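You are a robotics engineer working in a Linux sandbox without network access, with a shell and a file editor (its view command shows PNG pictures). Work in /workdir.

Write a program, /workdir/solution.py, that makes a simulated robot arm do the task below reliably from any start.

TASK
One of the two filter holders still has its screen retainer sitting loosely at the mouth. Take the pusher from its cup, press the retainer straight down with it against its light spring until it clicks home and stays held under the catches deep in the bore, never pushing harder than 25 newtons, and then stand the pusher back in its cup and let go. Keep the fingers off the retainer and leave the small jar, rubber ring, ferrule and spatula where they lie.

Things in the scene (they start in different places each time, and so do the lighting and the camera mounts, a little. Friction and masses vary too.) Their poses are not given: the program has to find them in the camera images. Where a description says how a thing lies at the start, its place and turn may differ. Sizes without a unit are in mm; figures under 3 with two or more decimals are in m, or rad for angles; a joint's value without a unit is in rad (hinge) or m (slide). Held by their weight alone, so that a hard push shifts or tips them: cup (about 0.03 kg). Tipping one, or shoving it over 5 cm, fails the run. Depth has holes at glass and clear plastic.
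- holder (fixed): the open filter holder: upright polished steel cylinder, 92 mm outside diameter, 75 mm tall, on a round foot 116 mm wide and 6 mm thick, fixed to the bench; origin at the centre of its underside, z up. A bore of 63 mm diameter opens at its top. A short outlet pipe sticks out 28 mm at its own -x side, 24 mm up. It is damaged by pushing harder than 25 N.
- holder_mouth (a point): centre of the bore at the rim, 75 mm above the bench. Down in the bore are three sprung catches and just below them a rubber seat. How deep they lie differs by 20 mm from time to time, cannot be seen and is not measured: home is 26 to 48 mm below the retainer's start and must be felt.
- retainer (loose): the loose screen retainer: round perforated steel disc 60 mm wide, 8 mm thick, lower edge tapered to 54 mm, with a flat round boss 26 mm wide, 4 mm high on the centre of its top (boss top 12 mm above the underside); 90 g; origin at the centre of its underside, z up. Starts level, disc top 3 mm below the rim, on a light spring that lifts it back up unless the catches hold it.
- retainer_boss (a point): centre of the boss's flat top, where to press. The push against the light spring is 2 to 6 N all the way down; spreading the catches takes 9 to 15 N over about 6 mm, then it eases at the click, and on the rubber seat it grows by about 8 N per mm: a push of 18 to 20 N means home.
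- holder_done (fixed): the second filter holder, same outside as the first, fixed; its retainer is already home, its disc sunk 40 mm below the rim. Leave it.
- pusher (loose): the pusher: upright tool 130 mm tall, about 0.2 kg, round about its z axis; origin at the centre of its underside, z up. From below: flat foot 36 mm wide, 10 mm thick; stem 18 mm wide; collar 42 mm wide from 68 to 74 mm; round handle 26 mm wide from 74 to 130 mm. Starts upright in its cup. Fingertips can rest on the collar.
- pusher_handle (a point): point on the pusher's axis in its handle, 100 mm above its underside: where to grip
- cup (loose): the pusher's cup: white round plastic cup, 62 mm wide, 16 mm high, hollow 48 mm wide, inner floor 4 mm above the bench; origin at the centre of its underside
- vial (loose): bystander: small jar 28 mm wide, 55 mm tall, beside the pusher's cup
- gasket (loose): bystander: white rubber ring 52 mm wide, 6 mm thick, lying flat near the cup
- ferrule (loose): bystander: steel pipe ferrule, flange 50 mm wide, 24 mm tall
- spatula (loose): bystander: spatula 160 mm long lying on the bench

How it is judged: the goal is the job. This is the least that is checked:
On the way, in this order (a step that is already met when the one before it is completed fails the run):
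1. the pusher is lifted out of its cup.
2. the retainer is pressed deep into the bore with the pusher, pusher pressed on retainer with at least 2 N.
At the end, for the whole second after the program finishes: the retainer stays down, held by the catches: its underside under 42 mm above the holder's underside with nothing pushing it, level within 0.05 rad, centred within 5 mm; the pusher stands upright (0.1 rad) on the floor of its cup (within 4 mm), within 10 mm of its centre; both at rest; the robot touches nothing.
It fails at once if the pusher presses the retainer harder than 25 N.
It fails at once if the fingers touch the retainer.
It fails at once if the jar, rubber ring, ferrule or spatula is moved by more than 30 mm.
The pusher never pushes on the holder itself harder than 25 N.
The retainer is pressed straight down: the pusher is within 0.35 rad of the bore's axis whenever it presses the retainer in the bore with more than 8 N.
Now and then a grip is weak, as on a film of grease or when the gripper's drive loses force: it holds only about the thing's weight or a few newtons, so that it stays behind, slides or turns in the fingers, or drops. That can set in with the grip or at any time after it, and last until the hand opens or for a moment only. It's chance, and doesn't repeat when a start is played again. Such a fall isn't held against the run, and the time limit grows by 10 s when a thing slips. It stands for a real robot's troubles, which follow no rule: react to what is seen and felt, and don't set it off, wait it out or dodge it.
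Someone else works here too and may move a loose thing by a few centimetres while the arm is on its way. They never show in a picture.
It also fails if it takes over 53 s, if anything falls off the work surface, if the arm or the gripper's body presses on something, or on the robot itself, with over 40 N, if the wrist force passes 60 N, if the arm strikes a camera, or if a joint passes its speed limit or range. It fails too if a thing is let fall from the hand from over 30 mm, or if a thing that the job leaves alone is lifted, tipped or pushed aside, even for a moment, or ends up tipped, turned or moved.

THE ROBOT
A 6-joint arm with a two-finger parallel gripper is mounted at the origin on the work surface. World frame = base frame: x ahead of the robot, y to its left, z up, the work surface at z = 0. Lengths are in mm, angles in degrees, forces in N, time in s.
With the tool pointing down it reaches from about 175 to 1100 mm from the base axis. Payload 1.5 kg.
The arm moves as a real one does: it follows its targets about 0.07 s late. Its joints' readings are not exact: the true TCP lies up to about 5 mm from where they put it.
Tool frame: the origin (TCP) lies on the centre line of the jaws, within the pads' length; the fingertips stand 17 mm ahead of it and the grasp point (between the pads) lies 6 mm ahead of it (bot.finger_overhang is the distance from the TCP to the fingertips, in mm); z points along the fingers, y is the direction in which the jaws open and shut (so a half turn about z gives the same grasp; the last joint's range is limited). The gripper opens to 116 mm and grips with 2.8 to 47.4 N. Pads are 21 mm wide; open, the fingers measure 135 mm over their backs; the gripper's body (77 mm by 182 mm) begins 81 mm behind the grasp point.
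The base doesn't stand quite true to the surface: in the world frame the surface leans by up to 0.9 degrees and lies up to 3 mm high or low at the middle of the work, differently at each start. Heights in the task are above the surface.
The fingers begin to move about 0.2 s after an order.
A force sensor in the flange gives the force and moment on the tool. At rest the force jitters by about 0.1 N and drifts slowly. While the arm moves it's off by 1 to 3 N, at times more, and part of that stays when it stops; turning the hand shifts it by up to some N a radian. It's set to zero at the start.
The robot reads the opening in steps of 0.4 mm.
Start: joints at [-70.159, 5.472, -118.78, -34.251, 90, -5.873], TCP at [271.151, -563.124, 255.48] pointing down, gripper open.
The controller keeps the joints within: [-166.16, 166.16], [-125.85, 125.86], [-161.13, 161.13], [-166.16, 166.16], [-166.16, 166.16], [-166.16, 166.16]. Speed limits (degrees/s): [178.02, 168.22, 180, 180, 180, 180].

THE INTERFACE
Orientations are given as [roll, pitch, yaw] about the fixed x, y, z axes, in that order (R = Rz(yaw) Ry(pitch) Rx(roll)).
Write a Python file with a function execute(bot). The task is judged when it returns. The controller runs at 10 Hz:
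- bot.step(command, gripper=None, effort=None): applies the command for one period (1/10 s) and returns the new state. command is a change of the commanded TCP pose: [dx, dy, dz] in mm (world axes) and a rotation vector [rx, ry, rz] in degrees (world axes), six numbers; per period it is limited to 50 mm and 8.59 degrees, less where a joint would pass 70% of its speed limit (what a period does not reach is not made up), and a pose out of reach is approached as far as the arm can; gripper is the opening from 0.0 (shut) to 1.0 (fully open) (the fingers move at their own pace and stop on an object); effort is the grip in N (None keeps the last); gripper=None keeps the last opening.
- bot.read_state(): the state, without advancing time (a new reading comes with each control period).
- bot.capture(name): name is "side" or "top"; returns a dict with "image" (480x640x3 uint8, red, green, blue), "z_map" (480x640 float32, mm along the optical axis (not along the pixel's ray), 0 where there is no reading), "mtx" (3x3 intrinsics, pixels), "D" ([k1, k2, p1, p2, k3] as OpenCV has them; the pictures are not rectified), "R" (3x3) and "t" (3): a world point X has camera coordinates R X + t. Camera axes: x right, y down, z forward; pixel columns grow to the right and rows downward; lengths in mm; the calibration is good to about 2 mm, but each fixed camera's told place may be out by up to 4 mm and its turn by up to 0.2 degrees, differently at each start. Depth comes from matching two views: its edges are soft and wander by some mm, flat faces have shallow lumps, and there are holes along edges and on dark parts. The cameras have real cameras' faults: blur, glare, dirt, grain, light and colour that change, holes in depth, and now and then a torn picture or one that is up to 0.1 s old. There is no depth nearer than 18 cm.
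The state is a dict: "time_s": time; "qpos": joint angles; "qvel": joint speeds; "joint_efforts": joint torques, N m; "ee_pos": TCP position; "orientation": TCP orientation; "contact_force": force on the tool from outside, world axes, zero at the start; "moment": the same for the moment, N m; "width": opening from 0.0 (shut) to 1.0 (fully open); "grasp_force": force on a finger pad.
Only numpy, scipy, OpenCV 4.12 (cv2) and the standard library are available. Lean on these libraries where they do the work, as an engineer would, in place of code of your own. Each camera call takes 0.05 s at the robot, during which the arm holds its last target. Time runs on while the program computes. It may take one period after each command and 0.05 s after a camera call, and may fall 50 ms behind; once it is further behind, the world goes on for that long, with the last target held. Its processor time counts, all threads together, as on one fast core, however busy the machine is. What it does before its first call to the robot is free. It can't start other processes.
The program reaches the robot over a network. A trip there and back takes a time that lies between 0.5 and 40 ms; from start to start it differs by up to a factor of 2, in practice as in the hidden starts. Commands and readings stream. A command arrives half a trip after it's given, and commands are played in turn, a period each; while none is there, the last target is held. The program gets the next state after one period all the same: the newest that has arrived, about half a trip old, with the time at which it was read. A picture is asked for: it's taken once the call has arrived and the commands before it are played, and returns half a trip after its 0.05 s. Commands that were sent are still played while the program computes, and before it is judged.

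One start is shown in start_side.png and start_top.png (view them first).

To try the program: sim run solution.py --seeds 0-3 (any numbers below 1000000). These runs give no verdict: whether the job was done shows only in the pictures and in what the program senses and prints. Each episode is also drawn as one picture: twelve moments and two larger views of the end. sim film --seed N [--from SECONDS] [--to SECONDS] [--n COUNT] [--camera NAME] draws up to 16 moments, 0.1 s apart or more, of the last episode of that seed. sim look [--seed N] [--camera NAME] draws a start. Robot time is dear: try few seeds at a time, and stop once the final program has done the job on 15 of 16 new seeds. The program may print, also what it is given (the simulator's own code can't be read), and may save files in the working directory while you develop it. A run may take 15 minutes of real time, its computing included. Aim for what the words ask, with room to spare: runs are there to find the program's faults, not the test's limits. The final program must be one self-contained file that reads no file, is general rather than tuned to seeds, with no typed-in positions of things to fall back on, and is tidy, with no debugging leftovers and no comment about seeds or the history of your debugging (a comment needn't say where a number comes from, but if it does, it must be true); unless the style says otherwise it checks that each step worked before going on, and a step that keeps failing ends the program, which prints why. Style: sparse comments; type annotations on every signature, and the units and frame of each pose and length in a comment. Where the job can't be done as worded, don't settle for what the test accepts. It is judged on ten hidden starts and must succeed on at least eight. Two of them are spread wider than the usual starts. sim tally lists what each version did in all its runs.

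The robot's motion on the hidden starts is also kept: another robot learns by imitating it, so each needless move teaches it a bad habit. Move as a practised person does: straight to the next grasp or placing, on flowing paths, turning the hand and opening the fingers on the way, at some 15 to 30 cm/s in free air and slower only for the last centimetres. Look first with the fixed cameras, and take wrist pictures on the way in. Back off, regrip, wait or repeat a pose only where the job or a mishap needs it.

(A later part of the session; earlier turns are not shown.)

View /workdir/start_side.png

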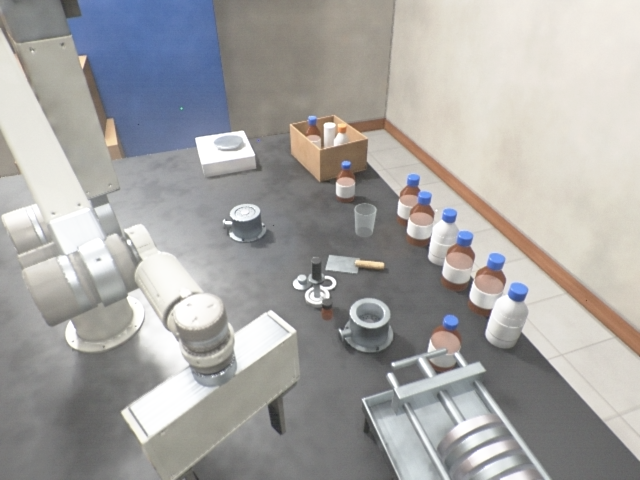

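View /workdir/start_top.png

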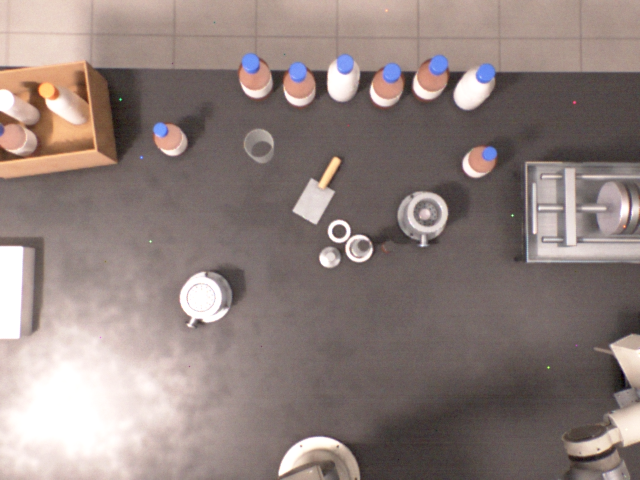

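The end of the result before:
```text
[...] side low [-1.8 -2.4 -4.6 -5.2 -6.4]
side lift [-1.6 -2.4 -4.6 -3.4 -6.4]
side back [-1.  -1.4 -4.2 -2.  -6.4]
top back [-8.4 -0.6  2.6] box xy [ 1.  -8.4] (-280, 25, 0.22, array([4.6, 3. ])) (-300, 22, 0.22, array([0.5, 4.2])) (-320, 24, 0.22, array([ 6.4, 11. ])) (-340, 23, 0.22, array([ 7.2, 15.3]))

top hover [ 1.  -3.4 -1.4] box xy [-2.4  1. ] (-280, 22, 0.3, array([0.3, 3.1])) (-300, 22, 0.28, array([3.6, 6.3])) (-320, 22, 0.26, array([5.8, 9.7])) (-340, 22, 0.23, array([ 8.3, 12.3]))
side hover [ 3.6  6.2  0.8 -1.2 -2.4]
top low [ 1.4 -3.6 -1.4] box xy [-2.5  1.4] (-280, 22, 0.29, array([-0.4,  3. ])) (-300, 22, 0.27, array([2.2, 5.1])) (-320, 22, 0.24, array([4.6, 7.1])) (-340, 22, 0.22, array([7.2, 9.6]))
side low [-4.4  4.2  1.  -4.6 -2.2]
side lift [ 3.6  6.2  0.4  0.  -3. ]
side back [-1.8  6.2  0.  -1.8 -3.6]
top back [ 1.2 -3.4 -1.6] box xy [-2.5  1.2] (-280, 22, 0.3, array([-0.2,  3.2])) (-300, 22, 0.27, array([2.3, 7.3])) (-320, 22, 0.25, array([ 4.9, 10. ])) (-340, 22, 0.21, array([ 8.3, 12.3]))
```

```bash
cd /workdir; cat > solution.py <<'E'
"""Press the loose screen retainer home with the pusher, then stand the pusher back in its cup.

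Lengths are in mm, angles in degrees, forces in N, times in s; points are in the world (base)
frame unless a comment names another. A hand pose is [x, y, z, pitch, yaw] of the TCP, with the
roll fixed at 180 (fingers down), so that pitch is a turn about the jaws' axis.
"""
from __future__ import annotations

from dataclasses import dataclass
from functools import cached_property
from typing import Any, Callable, Sequence

import cv2
import numpy as np
from scipy.spatial.transform import Rotation

Array = np.ndarray
Rings = Sequence[tuple[float, float, float, float]]

EX, EY, UP = np.eye(3)

# Round things as stacked rings (inner radius, outer radius, bottom, top), mm in their own frames.
HOLDER = ((0, 58, 0, 6), (31.5, 46, 6, 75), (0, 30, 6, 72), (0, 13, 72, 76))
PUSHER = ((0, 18, 0, 10), (0, 9, 10, 68), (0, 21, 68, 74), (0, 13, 74, 130))
CUP = ((0, 24, 0, 4), (24, 31, 0, 16))
CUP_FLOOR = 4.0  # mm above the bench
BOSS_TOP = 76.0  # mm above the bench, before pressing
SEATED = tuple((a, b, lo + CUP_FLOOR, hi + CUP_FLOOR) for a, b, lo, hi in PUSHER)  # cup's frame

# The gripper's box as the cameras see it: (least, most) in mm along the tool frame's x, y, z.
BOX = ((-22.5, 22.5), (-92.0, 90.0), (-174.0, -88.0))
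STROKE = 116.0  # mm between the open pads

GRIP_HEIGHT = 97.0  # mm from the pusher's underside to the TCP: fingertips just over the collar
LOOK_HEIGHT = 168.0  # mm from the pusher's underside to the TCP: fingertips clear of the handle
CARRY_HEIGHT = 122.0  # mm from the bench to the pusher's foot: clears a holder even after a slide
OPENING = 74.0  # mm
GRIP_FORCE = 42.0  # N
HOME_FORCE = 18.0  # N

PERIOD = 0.1  # s
SPEED = 280.0  # mm/s
ACCEL = 650.0  # mm/s^2
TURN_ARM = 3.6  # mm of path that a degree of turn counts for
MIN_SCORE = 0.13  # an outline that scores less is not there


class Failure(Exception):
    """The job can't go on."""


class Slipped(Exception):
    """The pusher is not in the fingers."""


# ---------------------------------------------------------------- geometry

def unit(v: Array) -> Array:
    return v / np.linalg.norm(v, axis=-1, keepdims=True)


def level(v: Array) -> Array:
    """The horizontal unit vector under v."""
    return unit(v * [1.0, 1.0, 0.0])


def azimuth(v: Array) -> float:
    return float(np.degrees(np.arctan2(v[1], v[0])))


def hand_rotation(pitch: float, yaw: float) -> Rotation:
    return Rotation.from_euler("xyz", [180.0, pitch, yaw], degrees=True)


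@dataclass
class Plane:
    """The bench, through a point (mm, world) with an upward unit normal."""
    point: Array
    normal: Array

    def height(self, p: Array) -> Array:
        return (p - self.point) @ self.normal

    def under(self, p: Array) -> Array:
        return p - self.height(p) * self.normal

    def hit(self, eye: Array, through: Array, height: float = 0.0) -> Array:
        """Where the ray from eye through a point is `height` mm above the plane."""
        ray = through - eye
        return eye + ray * (height - self.height(eye)) / (ray @ self.normal)


@dataclass
class Outline:
    """Points on a thing's visible edges and the edges' directions, each (n, 3), mm, world."""
    points: Array
    tangents: Array

    def __add__(self, other: Outline) -> Outline:
        return Outline(np.vstack([self.points, other.points]),
                       np.vstack([self.tangents, other.tangents]))


def round_outline(eye: Array, rings: Rings, base: Array, axis: Array = UP,
                  cover: Rings = ()) -> Outline:
    """The edges of a round thing seen from eye; `cover` are rings on its axis that only hide."""
    sight = eye - base
    front = unit(sight - axis * (sight @ axis))
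    frame = np.array([front, np.cross(axis, front), axis])
    points, tangents = [], []
    for inner, outer, low, high in rings:
        for radius, z in {(outer, low), (outer, high), (inner, high)}:
            a = np.linspace(0, 2 * np.pi, int(2 * radius), endpoint=False)
            points.append(np.c_[radius * np.cos(a), radius * np.sin(a), np.full_like(a, z)])
            tangents.append(np.c_[-np.sin(a), np.cos(a), np.zeros_like(a)])
        for y in (-outer, outer):
            flank = np.arange(low + 1.5, high, 3.0)[:, None] * UP + y * EY
            points.append(flank)
            tangents.append(np.broadcast_to(UP, flank.shape))
    p, t = np.vstack(points), np.vstack(tangents)
    rays = p[:, None] + np.arange(1.5, 130, 2.5)[:, None] * unit(frame @ sight - p)[:, None]
    r, z = np.hypot(rays[..., 0], rays[..., 1]), rays[..., 2]
    seen = np.ones(len(p), bool)
    for inner, outer, low, high in (*rings, *cover):
        seen &= ~((r >= 1.01 * inner) & (r < 0.99 * outer) & (z > low) & (z < high)).any(axis=1)
    return Outline(base + p[seen] @ frame, t[seen] @ frame)


def hand_outline(camera: str, tcp: Array, rotation: Array, opening: float) -> Outline:
    """The gripper's edges that a camera sees while the tool's +x faces the side camera."""
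    (back, front), (far, near), (top, bottom) = BOX
    if camera == "top":
        lines = [((back, far, top), (front, far, top))] * 2
        lines += [((x, far, top), (x, far / 2, top)) for x in (back, front)]
    else:
        lines = [((front, far, z), (front, near, z)) for z in (top, bottom)]
        lines += [((front, y, top), (front, y, bottom)) for y in (far, near)]
        lines += [((0, y, -50), (0, y, 10))
                  for pad in (opening / 2, opening / 2 + 8) for y in (-pad, pad)]
    points, tangents = [], []
    for a, b in np.array(lines, float):
        run = np.linspace(a, b, int(np.linalg.norm(b - a) / 2.5))
        points.append(run)
        tangents.append(np.broadcast_to(unit(b - a), run.shape))
    return Outline(tcp + np.vstack(points) @ rotation.T, np.vstack(tangents) @ rotation.T)


# ---------------------------------------------------------------- seeing

class View:
    """One rectified picture. `bias` (mm, world) is how far off the camera sees things."""

    def __init__(self, shot: dict[str, Any], bias: Array) -> None:
        self.mtx, self.rot = np.array(shot["mtx"], float), np.array(shot["R"], float)
        self.eye = -self.rot.T @ np.array(shot["t"], float) - bias
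        maps = cv2.initUndistortRectifyMap(self.mtx, np.array(shot["D"], float), None, self.mtx,
                                           shot["z_map"].shape[::-1], cv2.CV_32FC1)
        grey = cv2.remap(cv2.cvtColor(shot["image"], cv2.COLOR_RGB2GRAY), *maps, cv2.INTER_CUBIC)
        self.tone = cv2.GaussianBlur(np.sqrt(grey.astype(np.float32) + 4), (0, 0), 0.6)
        self.gradient = cv2.merge([cv2.Scharr(self.tone, -1, 1, 0, scale=1 / 32),
                                   cv2.Scharr(self.tone, -1, 0, 1, scale=1 / 32)])
        self.depth = cv2.remap(shot["z_map"], *maps, cv2.INTER_NEAREST)

    def project(self, points: Array) -> Array:
        p = (points - self.eye) @ (self.mtx @ self.rot).T
        return p[..., :2] / p[..., 2:]

    def through(self, pixel: Sequence[float]) -> Array:
        """A point on a pixel's ray."""
        return self.eye + np.linalg.solve(self.mtx @ self.rot, [*pixel, 1.0])

    @cached_property
    def cloud(self) -> Array:
        """Every pixel's point (mm, world), NaN where there is no depth."""
        v, u = np.indices(self.depth.shape, np.float32)
        z = np.where(self.depth > 0, self.depth, np.nan)
        return cv2.transform(cv2.merge([u * z, v * z, z]),
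                             np.c_[np.linalg.inv(self.mtx @ self.rot), self.eye])

    def score(self, outline: Outline, pixels: Array) -> Array:
        """How well each of k placings (k, n, 2) of an outline lies along edges, at most 1."""
        along = self.project(outline.points + outline.tangents) - self.project(outline.points)
        weight = np.linalg.norm(along, axis=1)
        tx, ty = (along / (weight[:, None] + 1e-9)).astype(np.float32).T
        gx, gy = cv2.split(cv2.remap(self.gradient, pixels.astype(np.float32), None,
                                     cv2.INTER_LINEAR))
        across, askew = np.abs(gx * ty - gy * tx), np.abs(gx * tx + gy * ty)
        return ((across - askew) / (across + askew + 0.6)) @ (weight / weight.sum())

    def fit(self, outline: Outline, u: Array, v: Array) -> tuple[Array, float]:
        """The best shift (mm, world) of an outline within +-u and +-v, and its score."""
        shift, best = np.zeros(3), 0.0
        axes = unit(np.array([u, v], float))
        for reach, step in (((np.linalg.norm(u), np.linalg.norm(v)), 2.0), ((2.0, 2.0), 0.4)):
            ticks = [np.arange(-(r // step), r // step + 1) * step for r in reach]
            moves = np.dstack(np.meshgrid(*ticks)).reshape(-1, 2) @ axes
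            points = outline.points + shift
            middle = points.mean(axis=0)
            slides = (self.project(middle + moves) - self.project(middle)).astype(np.float32)
            scores = self.score(outline, self.project(points).astype(np.float32) + slides[:, None])
            shift, best = shift + moves[scores.argmax()], float(scores.max())
        return shift, best

    def fit_on_bench(self, rings: Rings, base: Array, reach: float,
                     cover: Rings = ()) -> tuple[Array, float]:
        """An upright thing's origin (mm, world), sought within `reach` mm sideways of base."""
        outline = round_outline(self.eye, rings, base, cover=cover)
        shift, score = self.fit(outline, reach * EX, reach * EY)
        return base + shift, score


def fit_bench(top: View) -> Plane:
    p = top.cloud[::4, ::4].reshape(-1, 3).astype(float)
    p = p[(np.abs(p[:, 2]) < 30) & (np.hypot(p[:, 0], p[:, 1]) < 850)]
    design, keep = np.c_[p[:, :2], np.ones(len(p))], np.ones(len(p), bool)
    for tolerance in (12, 8, 6, 6):
        c = np.linalg.lstsq(design[keep], p[keep, 2], rcond=None)[0]
        keep = np.abs(design @ c - p[:, 2]) < tolerance
    return Plane(c[2] * UP, unit(np.array([-c[0], -c[1], 1.0])))


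def ring_share(top: View, mask: Array, inner: float, outer: float) -> Array:
    """For each pixel, the share of `mask` in a ring round it (radii in mm near the bench)."""
    scale = (top.eye[2] - BOSS_TOP) / top.mtx[0, 0]  # mm per pixel
    n = int(outer / scale) + 1
    r = np.hypot(*np.mgrid[-n:n + 1, -n:n + 1]) * scale
    kernel = ((r >= inner) & (r <= outer)).astype(np.float32)
    return cv2.filter2D(mask.astype(np.float32), -1, kernel / kernel.sum())


def peaks(score: Array, count: int, floor: float) -> list[tuple[int, int]]:
    """The pixels of the highest separate peaks above floor."""
    score, found = score.copy(), []
    for _ in range(count):
        _, value, _, pixel = cv2.minMaxLoc(score)
        if value > floor:
            found.append(pixel)
        cv2.circle(score, pixel, 25, floor, -1)
    return found


def retainer_sink(top: View, bench: Plane, holder: Array) -> float:
    """How far the retainer lies under a holder's rim (mm); NaN if that can't be seen."""
    a = np.linspace(0, 2 * np.pi, 24, endpoint=False)
    circle = np.c_[np.cos(a), np.sin(a), np.zeros_like(a)]
    levels = []
    for radii in ((35, 39), (4, 9, 14)):
        pixels = top.project(holder + BOSS_TOP * UP + np.vstack([r * circle for r in radii]))
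        h = bench.height(cv2.remap(top.cloud, pixels[None].astype(np.float32), None,
                                   cv2.INTER_NEAREST)[0])
        h = h[h < 100]
        levels.append(np.median(h) if len(h) > len(pixels) / 3 else np.nan)
    return float(levels[0] - levels[1])


def find_open_holder(top: View, bench: Plane) -> Array | None:
    """The origin (mm, world) of the holder whose retainer is still at the mouth."""
    h = bench.height(top.cloud)
    rims = ring_share(top, np.abs(h - 72) < 17, 33, 43) - ring_share(top, h > 40, 58, 72)
    found = []
    for pixel in peaks(rims, 3, 0.4):
        guess = bench.under(bench.hit(top.eye, top.through(pixel), BOSS_TOP))
        base, score = top.fit_on_bench(HOLDER, guess, 14)
        if score > 1.5 * MIN_SCORE and retainer_sink(top, bench, base) < 14:
            found.append((score, base))
    return max(found, key=lambda f: f[0])[1] if found else None


def find_cup(top: View, bench: Plane) -> Array | None:
    """The origin (mm, world) of the cup with the pusher standing in it."""
    h = bench.height(top.cloud)
    posts = ring_share(top, np.abs(h - 105) < 45, 0, 16) + ring_share(top, h < 35, 36, 48)
    found = []
    for pixel in peaks(posts, 6, 1.2):
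        guess = bench.under(bench.hit(top.eye, top.through(pixel), 110))
        found.append(top.fit_on_bench(CUP, guess, 20, cover=SEATED))
    base, score = max(found, key=lambda f: f[1], default=(None, 0.0))
    return base if score > 2 * MIN_SCORE else None


def cross_rays(eyes: Sequence[Array], points: Sequence[Array]) -> tuple[Array, float]:
    """The point nearest two rays, and the gap between them (mm, world)."""
    a, b = (unit(p - e) for e, p in zip(eyes, points))
    s, t = np.linalg.lstsq(np.c_[a, -b], eyes[1] - eyes[0], rcond=None)[0]
    p, q = eyes[0] + s * a, eyes[1] + t * b
    return (p + q) / 2, float(np.linalg.norm(p - q))


# ---------------------------------------------------------------- moving

def rounded_path(corners: Array, radius: float) -> Array:
    """Dense points along a polyline whose corners are cut by arcs from `radius` mm away."""
    legs = np.linalg.norm(np.diff(corners, axis=0), axis=1) + 1e-9
    room = legs / 2
    room[[0, -1]] = 0.98 * legs[[0, -1]]
    u = np.linspace(0, 1, 40)[:, None]
    pieces = [corners[:1]]
    for i in range(1, len(corners) - 1):
        c = corners[i]
        a = c + (corners[i - 1] - c) * min(radius, room[i - 1]) / legs[i - 1]
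        b = c + (corners[i + 1] - c) * min(radius, room[i]) / legs[i]
        pieces += [np.linspace(pieces[-1][-1], a, 40),
                   (1 - u) ** 2 * a + 2 * u * (1 - u) * c + u ** 2 * b]
    return np.vstack([*pieces, np.linspace(pieces[-1][-1], corners[-1], 40)])


def plan(start: Array, points: Sequence[Array], turn: Array, radius: float, speed: float,
         end_speed: float) -> Array:
    """Hand poses, one a period, from start through points, ending at turn = [pitch, yaw]."""
    path = rounded_path(np.array([start[:3], *points]), radius)
    s = np.r_[0, np.cumsum(np.linalg.norm(np.diff(path, axis=0), axis=1))]
    u = np.linspace(0, 1, 200)
    blend = (u * u * (3 - 2 * u))[:, None]
    poses = np.c_[np.array([np.interp(u * s[-1], s, c) for c in path.T]).T,
                  start[3:] + blend * (turn - start[3:])]
    hops = np.diff(poses * [1, 1, 1, TURN_ARM, TURN_ARM], axis=0) + 1e-9
    ds = np.linalg.norm(hops, axis=1)
    bend = np.linalg.norm(np.diff(unit(hops), axis=0), axis=1) / ds[1:] + 1e-9
    v = np.r_[0, np.clip(np.sqrt(ACCEL / bend), 40, speed), end_speed]
    for i in range(len(ds)):
        v[i + 1] = min(v[i + 1], np.sqrt(v[i] ** 2 + 2 * ACCEL * ds[i]))
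    for i in reversed(range(len(ds))):
        v[i] = min(v[i], np.sqrt(v[i + 1] ** 2 + 1.3 * ACCEL * ds[i]))
    t = np.r_[0, np.cumsum(2 * ds / (v[1:] + v[:-1]))]
    times = np.linspace(0, t[-1], int(np.ceil(t[-1] / PERIOD)) + 1)[1:]
    return np.array([np.interp(times, t, c) for c in poses.T]).T


class Arm:
    """Keeps the commanded hand pose and, while the pusher is held, watches the grip."""

    def __init__(self, bot: Any) -> None:
        self.bot = bot
        self.state = bot.read_state()
        self.pose = np.r_[self.state["ee_pos"], self.state["orientation"][1:]]
        self.holding = False

    @property
    def opening(self) -> float:
        return self.state["width"] * STROKE

    @property
    def lift(self) -> float:
        """The upward force on the tool (N), untared."""
        return float(self.state["contact_force"][2])

    def measured(self) -> tuple[Array, Array]:
        """The TCP's position (mm, world) and rotation matrix as the joints read now."""
        self.state = self.bot.read_state()
        rotation = Rotation.from_euler("xyz", self.state["orientation"], degrees=True)
        return np.array(self.state["ee_pos"]), rotation.as_matrix()

    def step(self, pose: Array, opening: float | None = None) -> None:
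        turn = hand_rotation(*pose[3:]) * hand_rotation(*self.pose[3:]).inv()
        self.state = self.bot.step(np.r_[pose[:3] - self.pose[:3], turn.as_rotvec(degrees=True)],
                                   None if opening is None else opening / STROKE, GRIP_FORCE)
        self.pose = pose.copy()
        if self.holding and self.opening < 20:
            self.holding = False
            raise Slipped("the pusher slipped out of the fingers")

    def sink(self, distance: float) -> None:
        self.step(self.pose - [0, 0, distance, 0, 0])

    def move(self, *points: Array, turn: Sequence[float] | None = None, radius: float = 60.0,
             speed: float = SPEED, end_speed: float = 0.0, opening: float | None = None,
             stop: Callable[[], bool] | None = None) -> bool:
        """Flow through TCP points (mm, world); False if `stop` cut the move short."""
        goal = self.pose[3:] if turn is None else np.array(turn, float)
        for pose in plan(self.pose, points, goal, radius, speed, end_speed):
            self.step(pose, opening)
            if stop is not None and stop():
                return False
        return True

    def grip(self) -> bool:
        """Shut the fingers; True if they stop at the handle's width."""
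        for i in range(14):
            before = self.opening
            self.step(self.pose, 0.0)
            if self.opening < 20 or self.state["grasp_force"] > GRIP_FORCE / 2:
                break
            if i > 3 and abs(before - self.opening) < 0.5:
                break
        self.holding = 22 < self.opening < 31
        return self.holding

    def release(self, opening: float) -> None:
        self.holding = False
        for _ in range(10):
            self.step(self.pose, opening)
            if self.opening > 36:
                return
        raise Failure("the fingers don't open")


# ---------------------------------------------------------------- the job

class Job:
    bench: Plane
    holder: Array  # the open holder's origin, mm, world
    cup: Array  # the cup's origin, mm, world
    pusher: Array  # the pusher's origin where it last stood, mm, world
    side_eye: Array  # mm, world

    def __init__(self, bot: Any) -> None:
        self.bot = bot
        self.arm = Arm(bot)
        self.bias = {"top": np.zeros(3), "side": np.zeros(3)}
        self.grip_height = GRIP_HEIGHT  # mm from the pusher's underside to the TCP
        self.pressed = False

    def look(self, camera: str) -> View:
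        return View(self.bot.capture(camera), self.bias[camera])

    def facing(self, point: Array) -> tuple[float, float]:
        """Pitch and yaw at which the side camera looks between the fingers at point."""
        return 0.0, azimuth(self.side_eye - point)

    def survey(self) -> tuple[View, View]:
        for _ in range(4):
            top = self.look("top")
            bench = fit_bench(top)
            holder, cup = find_open_holder(top, bench), find_cup(top, bench)
            if holder is not None and cup is not None:
                side = self.look("side")
                self.bench, self.holder, self.cup, self.side_eye = bench, holder, cup, side.eye
                self.pusher = cup + CUP_FLOOR * UP
                return top, side
        raise Failure("can't find the " + ("open holder" if holder is None else "pusher's cup"))

    def fly_over_pusher(self, clearance: float = 50.0) -> None:
        hover = self.pusher + LOOK_HEIGHT * UP
        self.arm.move(hover + clearance * UP, hover, turn=self.facing(hover), radius=150,
                      opening=OPENING)

    def register(self, first_top: View, first_side: View) -> View:
        """Tie both cameras to the hand, as it hovers, and correct the survey by that."""
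        seen, score = self.fit_seated(first_side, self.cup, 26)
        seen = first_side.fit_on_bench(CUP, seen, 6, cover=SEATED)[0]
        for _ in range(3):
            views, bias, scores = {}, {}, []
            for camera in ("top", "side"):
                view = views[camera] = self.look(camera)
                tcp, rotation = self.arm.measured()
                u, v = rotation[:, 1], rotation[:, 0] if camera == "top" else UP
                outline = hand_outline(camera, tcp, rotation, self.arm.opening)
                bias[camera], fitted = view.fit(outline, 14 * u, 14 * v)
                scores.append(fitted)
            cup, gap = cross_rays((first_top.eye - bias["top"], first_side.eye - bias["side"]),
                                  (self.cup - bias["top"], seen - bias["side"]))
            print("DBG reg", bias, scores, score, cup, gap)
            if min(scores) > MIN_SCORE and gap < 5:
                break
        else:
            print("the cameras disagree about the hand: going by their told places")
            bias = self.bias
            cup, _ = cross_rays((first_top.eye, first_side.eye), (self.cup, seen))
        self.bias, self.cup, self.bench = bias, cup, Plane(cup, self.bench.normal)
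        self.holder = self.bench.under(self.bench.hit(
            first_top.eye - bias["top"], self.holder + BOSS_TOP * UP - bias["top"], BOSS_TOP))
        views["side"].eye -= bias["side"]
        return views["side"]

    def fit_seated(self, side: View, cup: Array, reach: float) -> tuple[Array, float]:
        return side.fit_on_bench((*CUP, *SEATED), cup, reach)

    def sight_pusher_in_cup(self, side: View) -> None:
        """Update cup and pusher; a shift is believed once two pictures show it."""
        last = self.cup
        for _ in range(4):
            cup, score = self.fit_seated(side, self.cup, 70)
            print("DBG seated", cup - self.cup, score)
            if score > MIN_SCORE and np.linalg.norm(cup - last) < 6:
                cup = self.bench.under(cup)
                self.pusher = side.fit_on_bench(SEATED, cup, 6, cover=CUP)[0] + CUP_FLOOR * UP
                if np.linalg.norm(cup - self.cup) > 6:
                    self.cup = side.fit_on_bench(CUP, cup, 6, cover=SEATED)[0]
                return
            last, side = cup, self.look("side")
        raise Failure("lost sight of the pusher in its cup")

    def take(self) -> None:
        arm, goal = self.arm, self.pusher + GRIP_HEIGHT * UP
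        above = np.r_[goal[:2], max(arm.pose[2] - 15, goal[2] + 5)]
        rest = arm.lift
        if not arm.move(above, goal, radius=30, speed=140, stop=lambda: arm.lift - rest > 7):
            raise Slipped("a finger came down on something")
        if not arm.grip():
            raise Slipped("the fingers missed the handle")
        self.grip_height = GRIP_HEIGHT

    def carry(self, target: Array, height: float) -> None:
        """Take the pusher's foot over everything to `height` mm above target."""
        arm = self.arm
        z = max(self.bench.under(p)[2] for p in (arm.pose[:3], target)) + CARRY_HEIGHT
        z += self.grip_height
        yaw = max(arm.pose[4], azimuth(target) - 150)  # keeps the last joint in range
        arm.move(np.r_[arm.pose[:2], z], np.r_[target[:2], z],
                 target + (height + self.grip_height) * UP, turn=(arm.pose[3], yaw), radius=45)

    def sight_in_hand(self, side: View) -> tuple[float, float] | None:
        """The held pusher's grip height (mm) and lean about the jaws' axis (degrees)."""
        tcp, rotation = self.arm.measured()
        jaws = -level(rotation[:, 1])
        outline = round_outline(side.eye, PUSHER, tcp - GRIP_HEIGHT * UP)
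        slides, leans = np.arange(-10.0, 48.0, 1.5), np.arange(-18.0, 19.0, 1.5)
        turns = Rotation.from_rotvec(leans[:, None] * jaws, degrees=True).as_matrix()
        points = outline.points - tcp - slides[:, None, None] * UP
        pixels = side.project(tcp + points[None] @ turns.transpose(0, 2, 1)[:, None])
        pixels = pixels.reshape(-1, *pixels.shape[2:])
        scores = np.max([side.score(outline, pixels + [du, 0]) for du in (-0.7, 0, 0.7)], axis=0)
        scores = scores.reshape(len(leans), len(slides))
        i, j = np.unravel_index(scores.argmax(), scores.shape)
        print("DBG hand", slides[j], leans[i], scores.max(), "upright", slides[scores[12].argmax()], scores[12].max())
        if scores.max() < MIN_SCORE:
            return None
        return GRIP_HEIGHT + float(slides[j]), float(leans[i])

    def press(self) -> None:
        arm = self.arm
        self.carry(self.holder, BOSS_TOP + 26)
        held = self.sight_in_hand(self.look("side"))
        boss = self.holder + (BOSS_TOP + self.grip_height) * UP
        rest = arm.lift
        arm.move(boss + 3 * UP, speed=70, end_speed=35, stop=lambda: arm.lift - rest > 5)
        rest = (rest + arm.lift) / 2
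        peak, clicked = 0.0, False
        while True:
            push, depth = arm.lift - rest, boss[2] - arm.pose[2]
            peak = max(peak, push)
            clicked |= peak > 7 and push < peak - 4
            if push > (HOME_FORCE if clicked else HOME_FORCE + 2.5) or depth > 66:
                break
            free = 3.0 if depth < 9 else 1.8
            arm.sink(free if peak < 6 else max(0.06 * (HOME_FORCE + 2.5 - push), 0.12))
        print("DBG press", depth, push, clicked)
        self.sight_in_hand(self.look("side"))
        self.pressed = push > HOME_FORCE and depth > 20

    def put_back(self) -> None:
        arm = self.arm
        self.carry(self.cup, 62)
        top, side = self.look("top"), self.look("side")
        print("DBG sink", retainer_sink(top, self.bench, self.holder))
        self.sight_in_hand(side)
        cup, score = side.fit_on_bench(CUP, self.cup, 60)
        print("DBG cup", cup - self.cup, score)
        floor = self.cup + (CUP_FLOOR + self.grip_height) * UP
        rest = arm.lift
        arm.move(floor + 15 * UP, speed=110, end_speed=30, stop=lambda: arm.lift - rest > 4)
        while arm.lift - rest < 2.5 and arm.pose[2] > floor[2] - 14:
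            arm.sink(float(np.clip(0.25 * (arm.pose[2] - floor[2]), 0.8, 2.5)))
        print("DBG floor", arm.pose[2] - floor[2])
        arm.release(OPENING)
        arm.move(self.cup + LOOK_HEIGHT * UP)
        self.sight_pusher_in_cup(self.look("side"))
        print("DBG end", self.pusher - self.cup)

    def run(self) -> None:
        first = self.survey()
        self.fly_over_pusher()
        self.sight_pusher_in_cup(self.register(*first))
        print("DBG start", self.pusher - self.cup)
        self.take()
        self.press()
        self.put_back()


def execute(bot: Any) -> None:
    try:
        Job(bot).run()
    except (Failure, Slipped) as reason:
        print(f"stopped: {reason}")
E
cat > wrap.txt <<'E'

import pickle, time
np.set_printoptions(precision=1, suppress=True, linewidth=200)
_execute = execute
class Spy:
    def __init__(s, bot): s.b = bot; s.log = {'st': [], 'cap': []}
    def read_state(s): return s.b.read_state()
    def capture(s, n):
        c = s.b.capture(n); s.log['cap'].append((n, c, s.b.read_state())); return c
    def step(s, c, g=None, e=None):
        st = s.b.step(c, g, e); s.log['st'].append((np.array(c), g, st)); return st
def execute(bot):
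    s = Spy(bot)
    try: _execute(s)
    finally:
        f = 'data/r_%d.pkl' % time.time_ns(); pickle.dump(s.log, open(f, 'wb')); print(f)
E
cat > t5.py <<'E'
from solution import *
import pickle,glob,time
np.set_printoptions(precision=1,suppress=True,linewidth=200)
for f in sorted(glob.glob('data/g_*')):
    d=pickle.load(open(f,'rb'));t=time.process_time();T=View(d['top'][0],np.zeros(3));b=fit_bench(T);print(find_open_holder(T,b),find_cup(T,b),time.process_time()-t)
for f in sorted(glob.glob('data/e_*')):
    L=pickle.load(open(f,'rb'));C={(t,n):(c,s) for t,n,c,s in L['cap']}
    class B:
        tag='start'
        def read_state(s): return C[s.tag,'side'][1]
        def capture(s,n): return C[s.tag,n][0]
    b=B();j=Job(b);fi=j.survey();b.tag='hover';t=time.process_time();j.sight_pusher_in_cup(j.register(*fi));print(j.pusher-L['st'][50][1],j.pusher-j.cup,time.process_time()-t)
    for b.tag in('lift','over','home','back'):
        t=time.process_time();j.sight_in_hand(j.look('side'))
    print(time.process_time()-t,j.look('side').fit_on_bench(CUP,j.cup,60)[0]-j.cup,retainer_sink(j.look('top'),j.bench,j.holder))
E
OMP_NUM_THREADS=1 OPENBLAS_NUM_THREADS=1 python3 t5.py
```

```text
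[ 567.9 -163.6   -2.3] [647.9  19.3  -0.7] 0.10746210300000003
[ 489.5 -192.4    7. ] [589.9 -69.1   8.1] 0.09865906600000002
[ 393.9 -374.7   -6.2] [624.6 -31.7  -1.7] 0.089310365
[538.5 322.1  -0.3] [617.1  68.6  -2.2] 0.09001212800000002
[ 513.  -165.6   -1. ] [684.6 -49.4  -2.7] 0.08765627200000004
[ 544.7 -220.8    6. ] [494.4  43.3   6.4] 0.09124265600000003
[ 424.3 -233.1   -7.5] [518.  -75.4  -5.4] 0.09181196299999994
[ 400.7 -296.9   -9.6] [ 651.8 -105.    -5.6] 0.09038389300000005
DBG reg {'top': array([ 4.5, -2.6,  0. ]), 'side': array([ 1.9, -0.7,  1.6])} [0.6554882363588088, 0.3369617148269747] 0.26996776846987547 [586.2 -66.8  -5.3] 1.095920947342824
DBG seated [-0.8  1.2  0. ] 0.2722011858045025
[  -2.6    3.9 -106.3] [-0.4  2.4  4. ] 0.11724149100000014
DBG hand 6.5 0.0 0.2760569142214033 upright 6.5 0.2760569142214033
DBG hand 6.5 0.0 0.24402002915297022 upright 6.5 0.24402002915297022
DBG hand -2.5 -7.5 0.22243400031278274 upright 6.5 0.180646084333538
DBG hand 6.5 -1.5 0.29529686889964546 upright 8.0 0.2944025644696339
0.02607939100000012 [-0.8 -0.8  0. ] 19.53243006089115
DBG reg {'top': array([ 2.6, -5.7,  0. ]), 'side': array([ 1.1, -0.5,  0.4])} [0.6453789506421279, 0.4540671772535409] 0.2673531158087637 [646.8  25.3 -13.8] 0.9948847490576329
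DBG seated [5.6 6.8 0. ] 0.2709298293831967
DBG seated [5.6 6.8 0. ] 0.2709298293831967
[   3.5   13.9 -115.3] [ 1.6 -0.8  4. ] 0.150460198
DBG hand 8.0 0.0 0.32458302893438223 upright 8.0 0.32458302893438223
DBG hand -8.5 3.0 0.253179758826465 upright -8.5 0.23699121705120385
DBG hand -1.0 -4.5 0.2963592959039781 upright 0.5 0.2669140061901357
DBG hand 8.0 0.0 0.3079520725212173 upright 8.0 0.3079520725212173
0.026569090999999823 [-0.4 -0.4  0. ] 17.46108906606073
DBG reg {'top': array([ 6.1, -3.1, -0. ]), 'side': array([ 1.1, -0.5,  5.2])} [0.5424260058209944, 0.4146892977270875] 0.32108451130535937 [619.4 -28.8  -5.4] 0.5834953336759459
DBG seated [2.  0.4 0. ] 0.32395754680239136
[  -5.2    1.2 -105.3] [2.8 1.2 4. ] 0.08176706199999995
DBG hand -7.0 -13.5 0.24278562694317252 upright 9.5 0.20078562503110128
DBG hand -7.0 -10.5 0.26617474723611717 upright 0.5 0.22821253514557188
DBG hand -7.0 0.0 0.23432053831550193 upright -7.0 0.23432053831550193
DBG hand -5.5 -15.0 0.2398469189684429 upright 11.0 0.21947229881582803
0.02656807499999969 [ 9.2 -4.   0. ] 37.261569030790696
DBG reg {'top': array([-1.1,  2.9, -0. ]), 'side': array([ 1.9, -0.7, -0.8])} [0.6113912754025657, 0.28393161505573583] 0.30056452348575463 [620.2  65.7  -9.2] 2.3974431600374535
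DBG seated [ 1.2 -0.4  0. ] 0.30378401754436984
[   6.    -2.6 -107.8] [ 1.2 -0.4  4. ] 0.08421540500000013
DBG hand 11.0 1.5 0.23275105592602527 upright 11.0 0.23055646509091177
DBG hand 6.5 1.5 0.22058161786885236 upright 6.5 0.21970995373902086
DBG hand 8.0 15.0 0.2165970454967796 upright 2.0 0.1729819495124048
DBG hand 9.5 6.0 0.2340220385508911 upright 2.0 0.22618666565407514
0.02657455100000039 [-42.  -59.6   0. ] 21.009801947861554
```

```bash
cd /workdir; cat > t6.py <<'E'
from solution import *
import pickle,glob,time
rows=[]
for f in sorted(glob.glob('data/e_*')):
    L=pickle.load(open(f,'rb'));C={(t,n):(c,s) for t,n,c,s in L['cap']};row=[]
    for tag in('start','hover','shut','lift','over','home','back'):
        c,s=C[tag,'side'];v=View(c,np.zeros(3));p=L['P']+[0,0,100] if tag in('start','hover') else s['ee_pos']
        u=v.project(p-[0,0,45]).round().astype(int);im=c['image'][u[1]-40:u[1]+40,u[0]-22:u[0]+23,::-1]
        row.append(cv2.resize(im,None,fx=6,fy=6,interpolation=cv2.INTER_CUBIC))
    rows.append(np.hstack(row))
cv2.imwrite('pics/e.png',np.vstack(rows))
E
python3 t6.py
```

View /workdir/pics/e.png

```text
Traceback (most recent call last):
  File "/workdir/t6.py", line 7, in <module>
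    c,s=C[tag,'side'];v=View(c,np.zeros(3));p=L['P']+[0,0,100] if tag in('start','hover') else s['ee_pos']
                                              ~^^^^^
KeyError: 'P'
```

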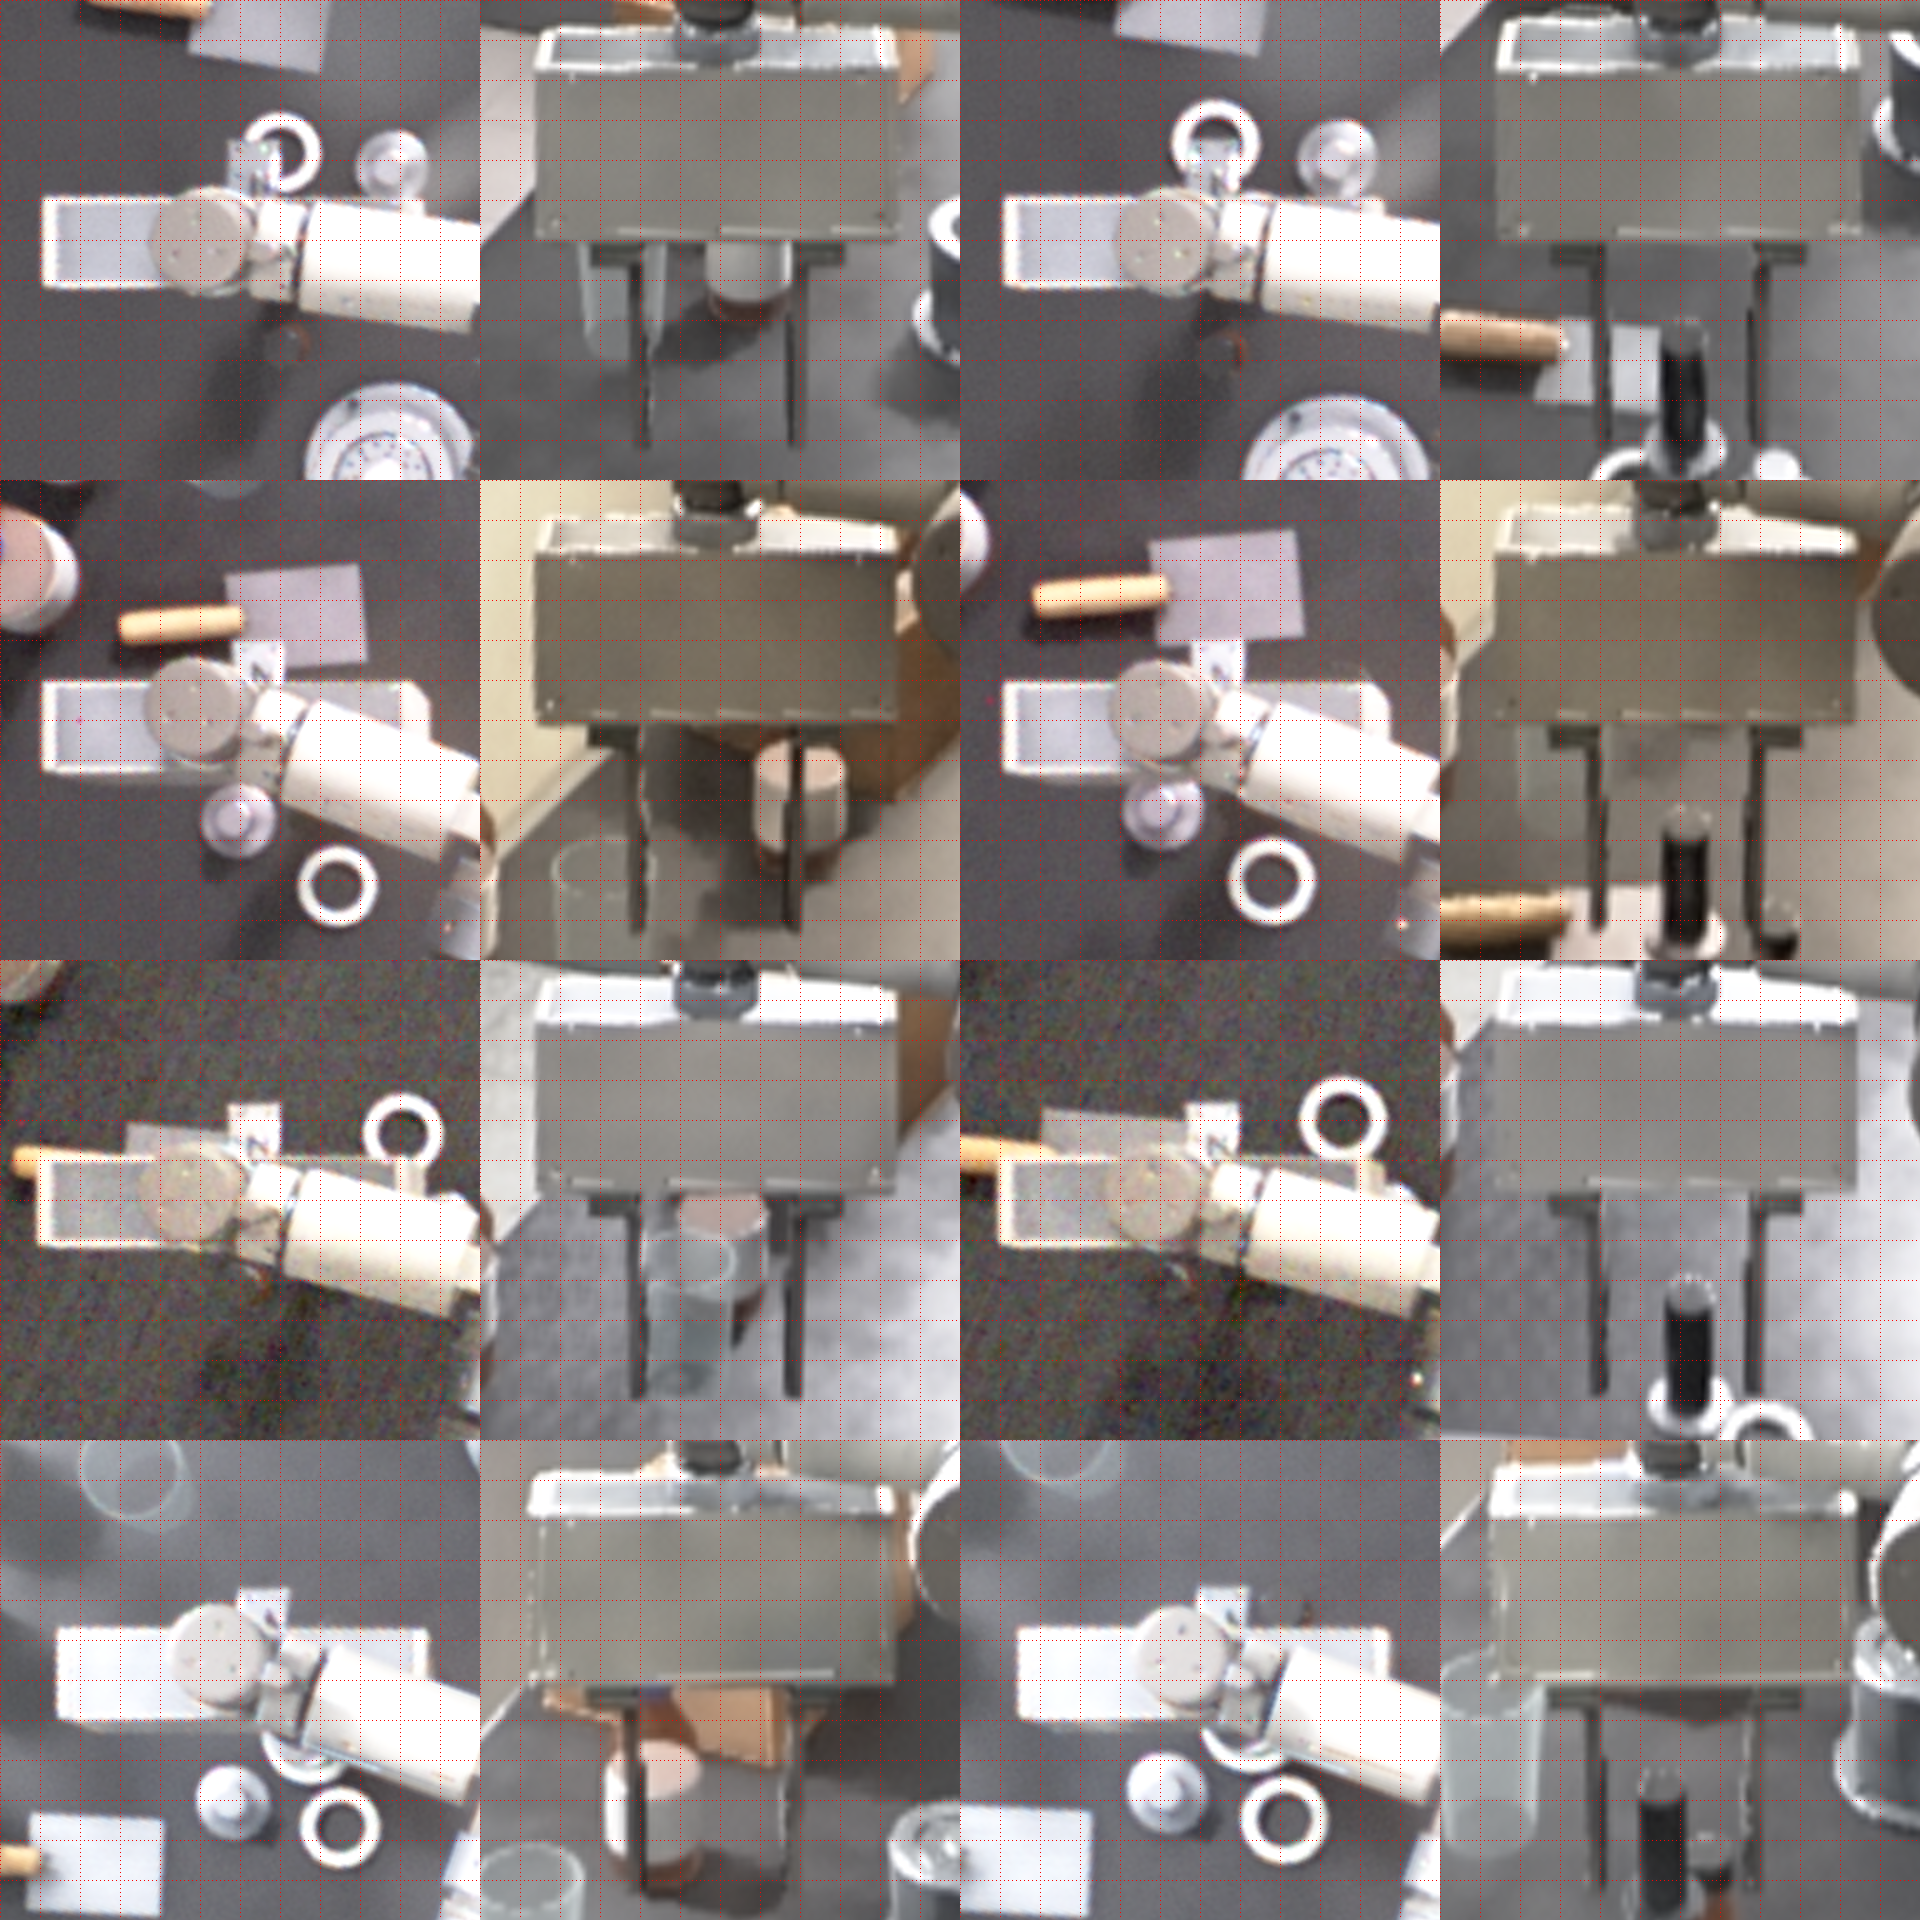

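```bash
cd /workdir; sed -i "s/L\['P'\]/L['Ct']/" t6.py; python3 t6.py
```

View /workdir/pics/e.png

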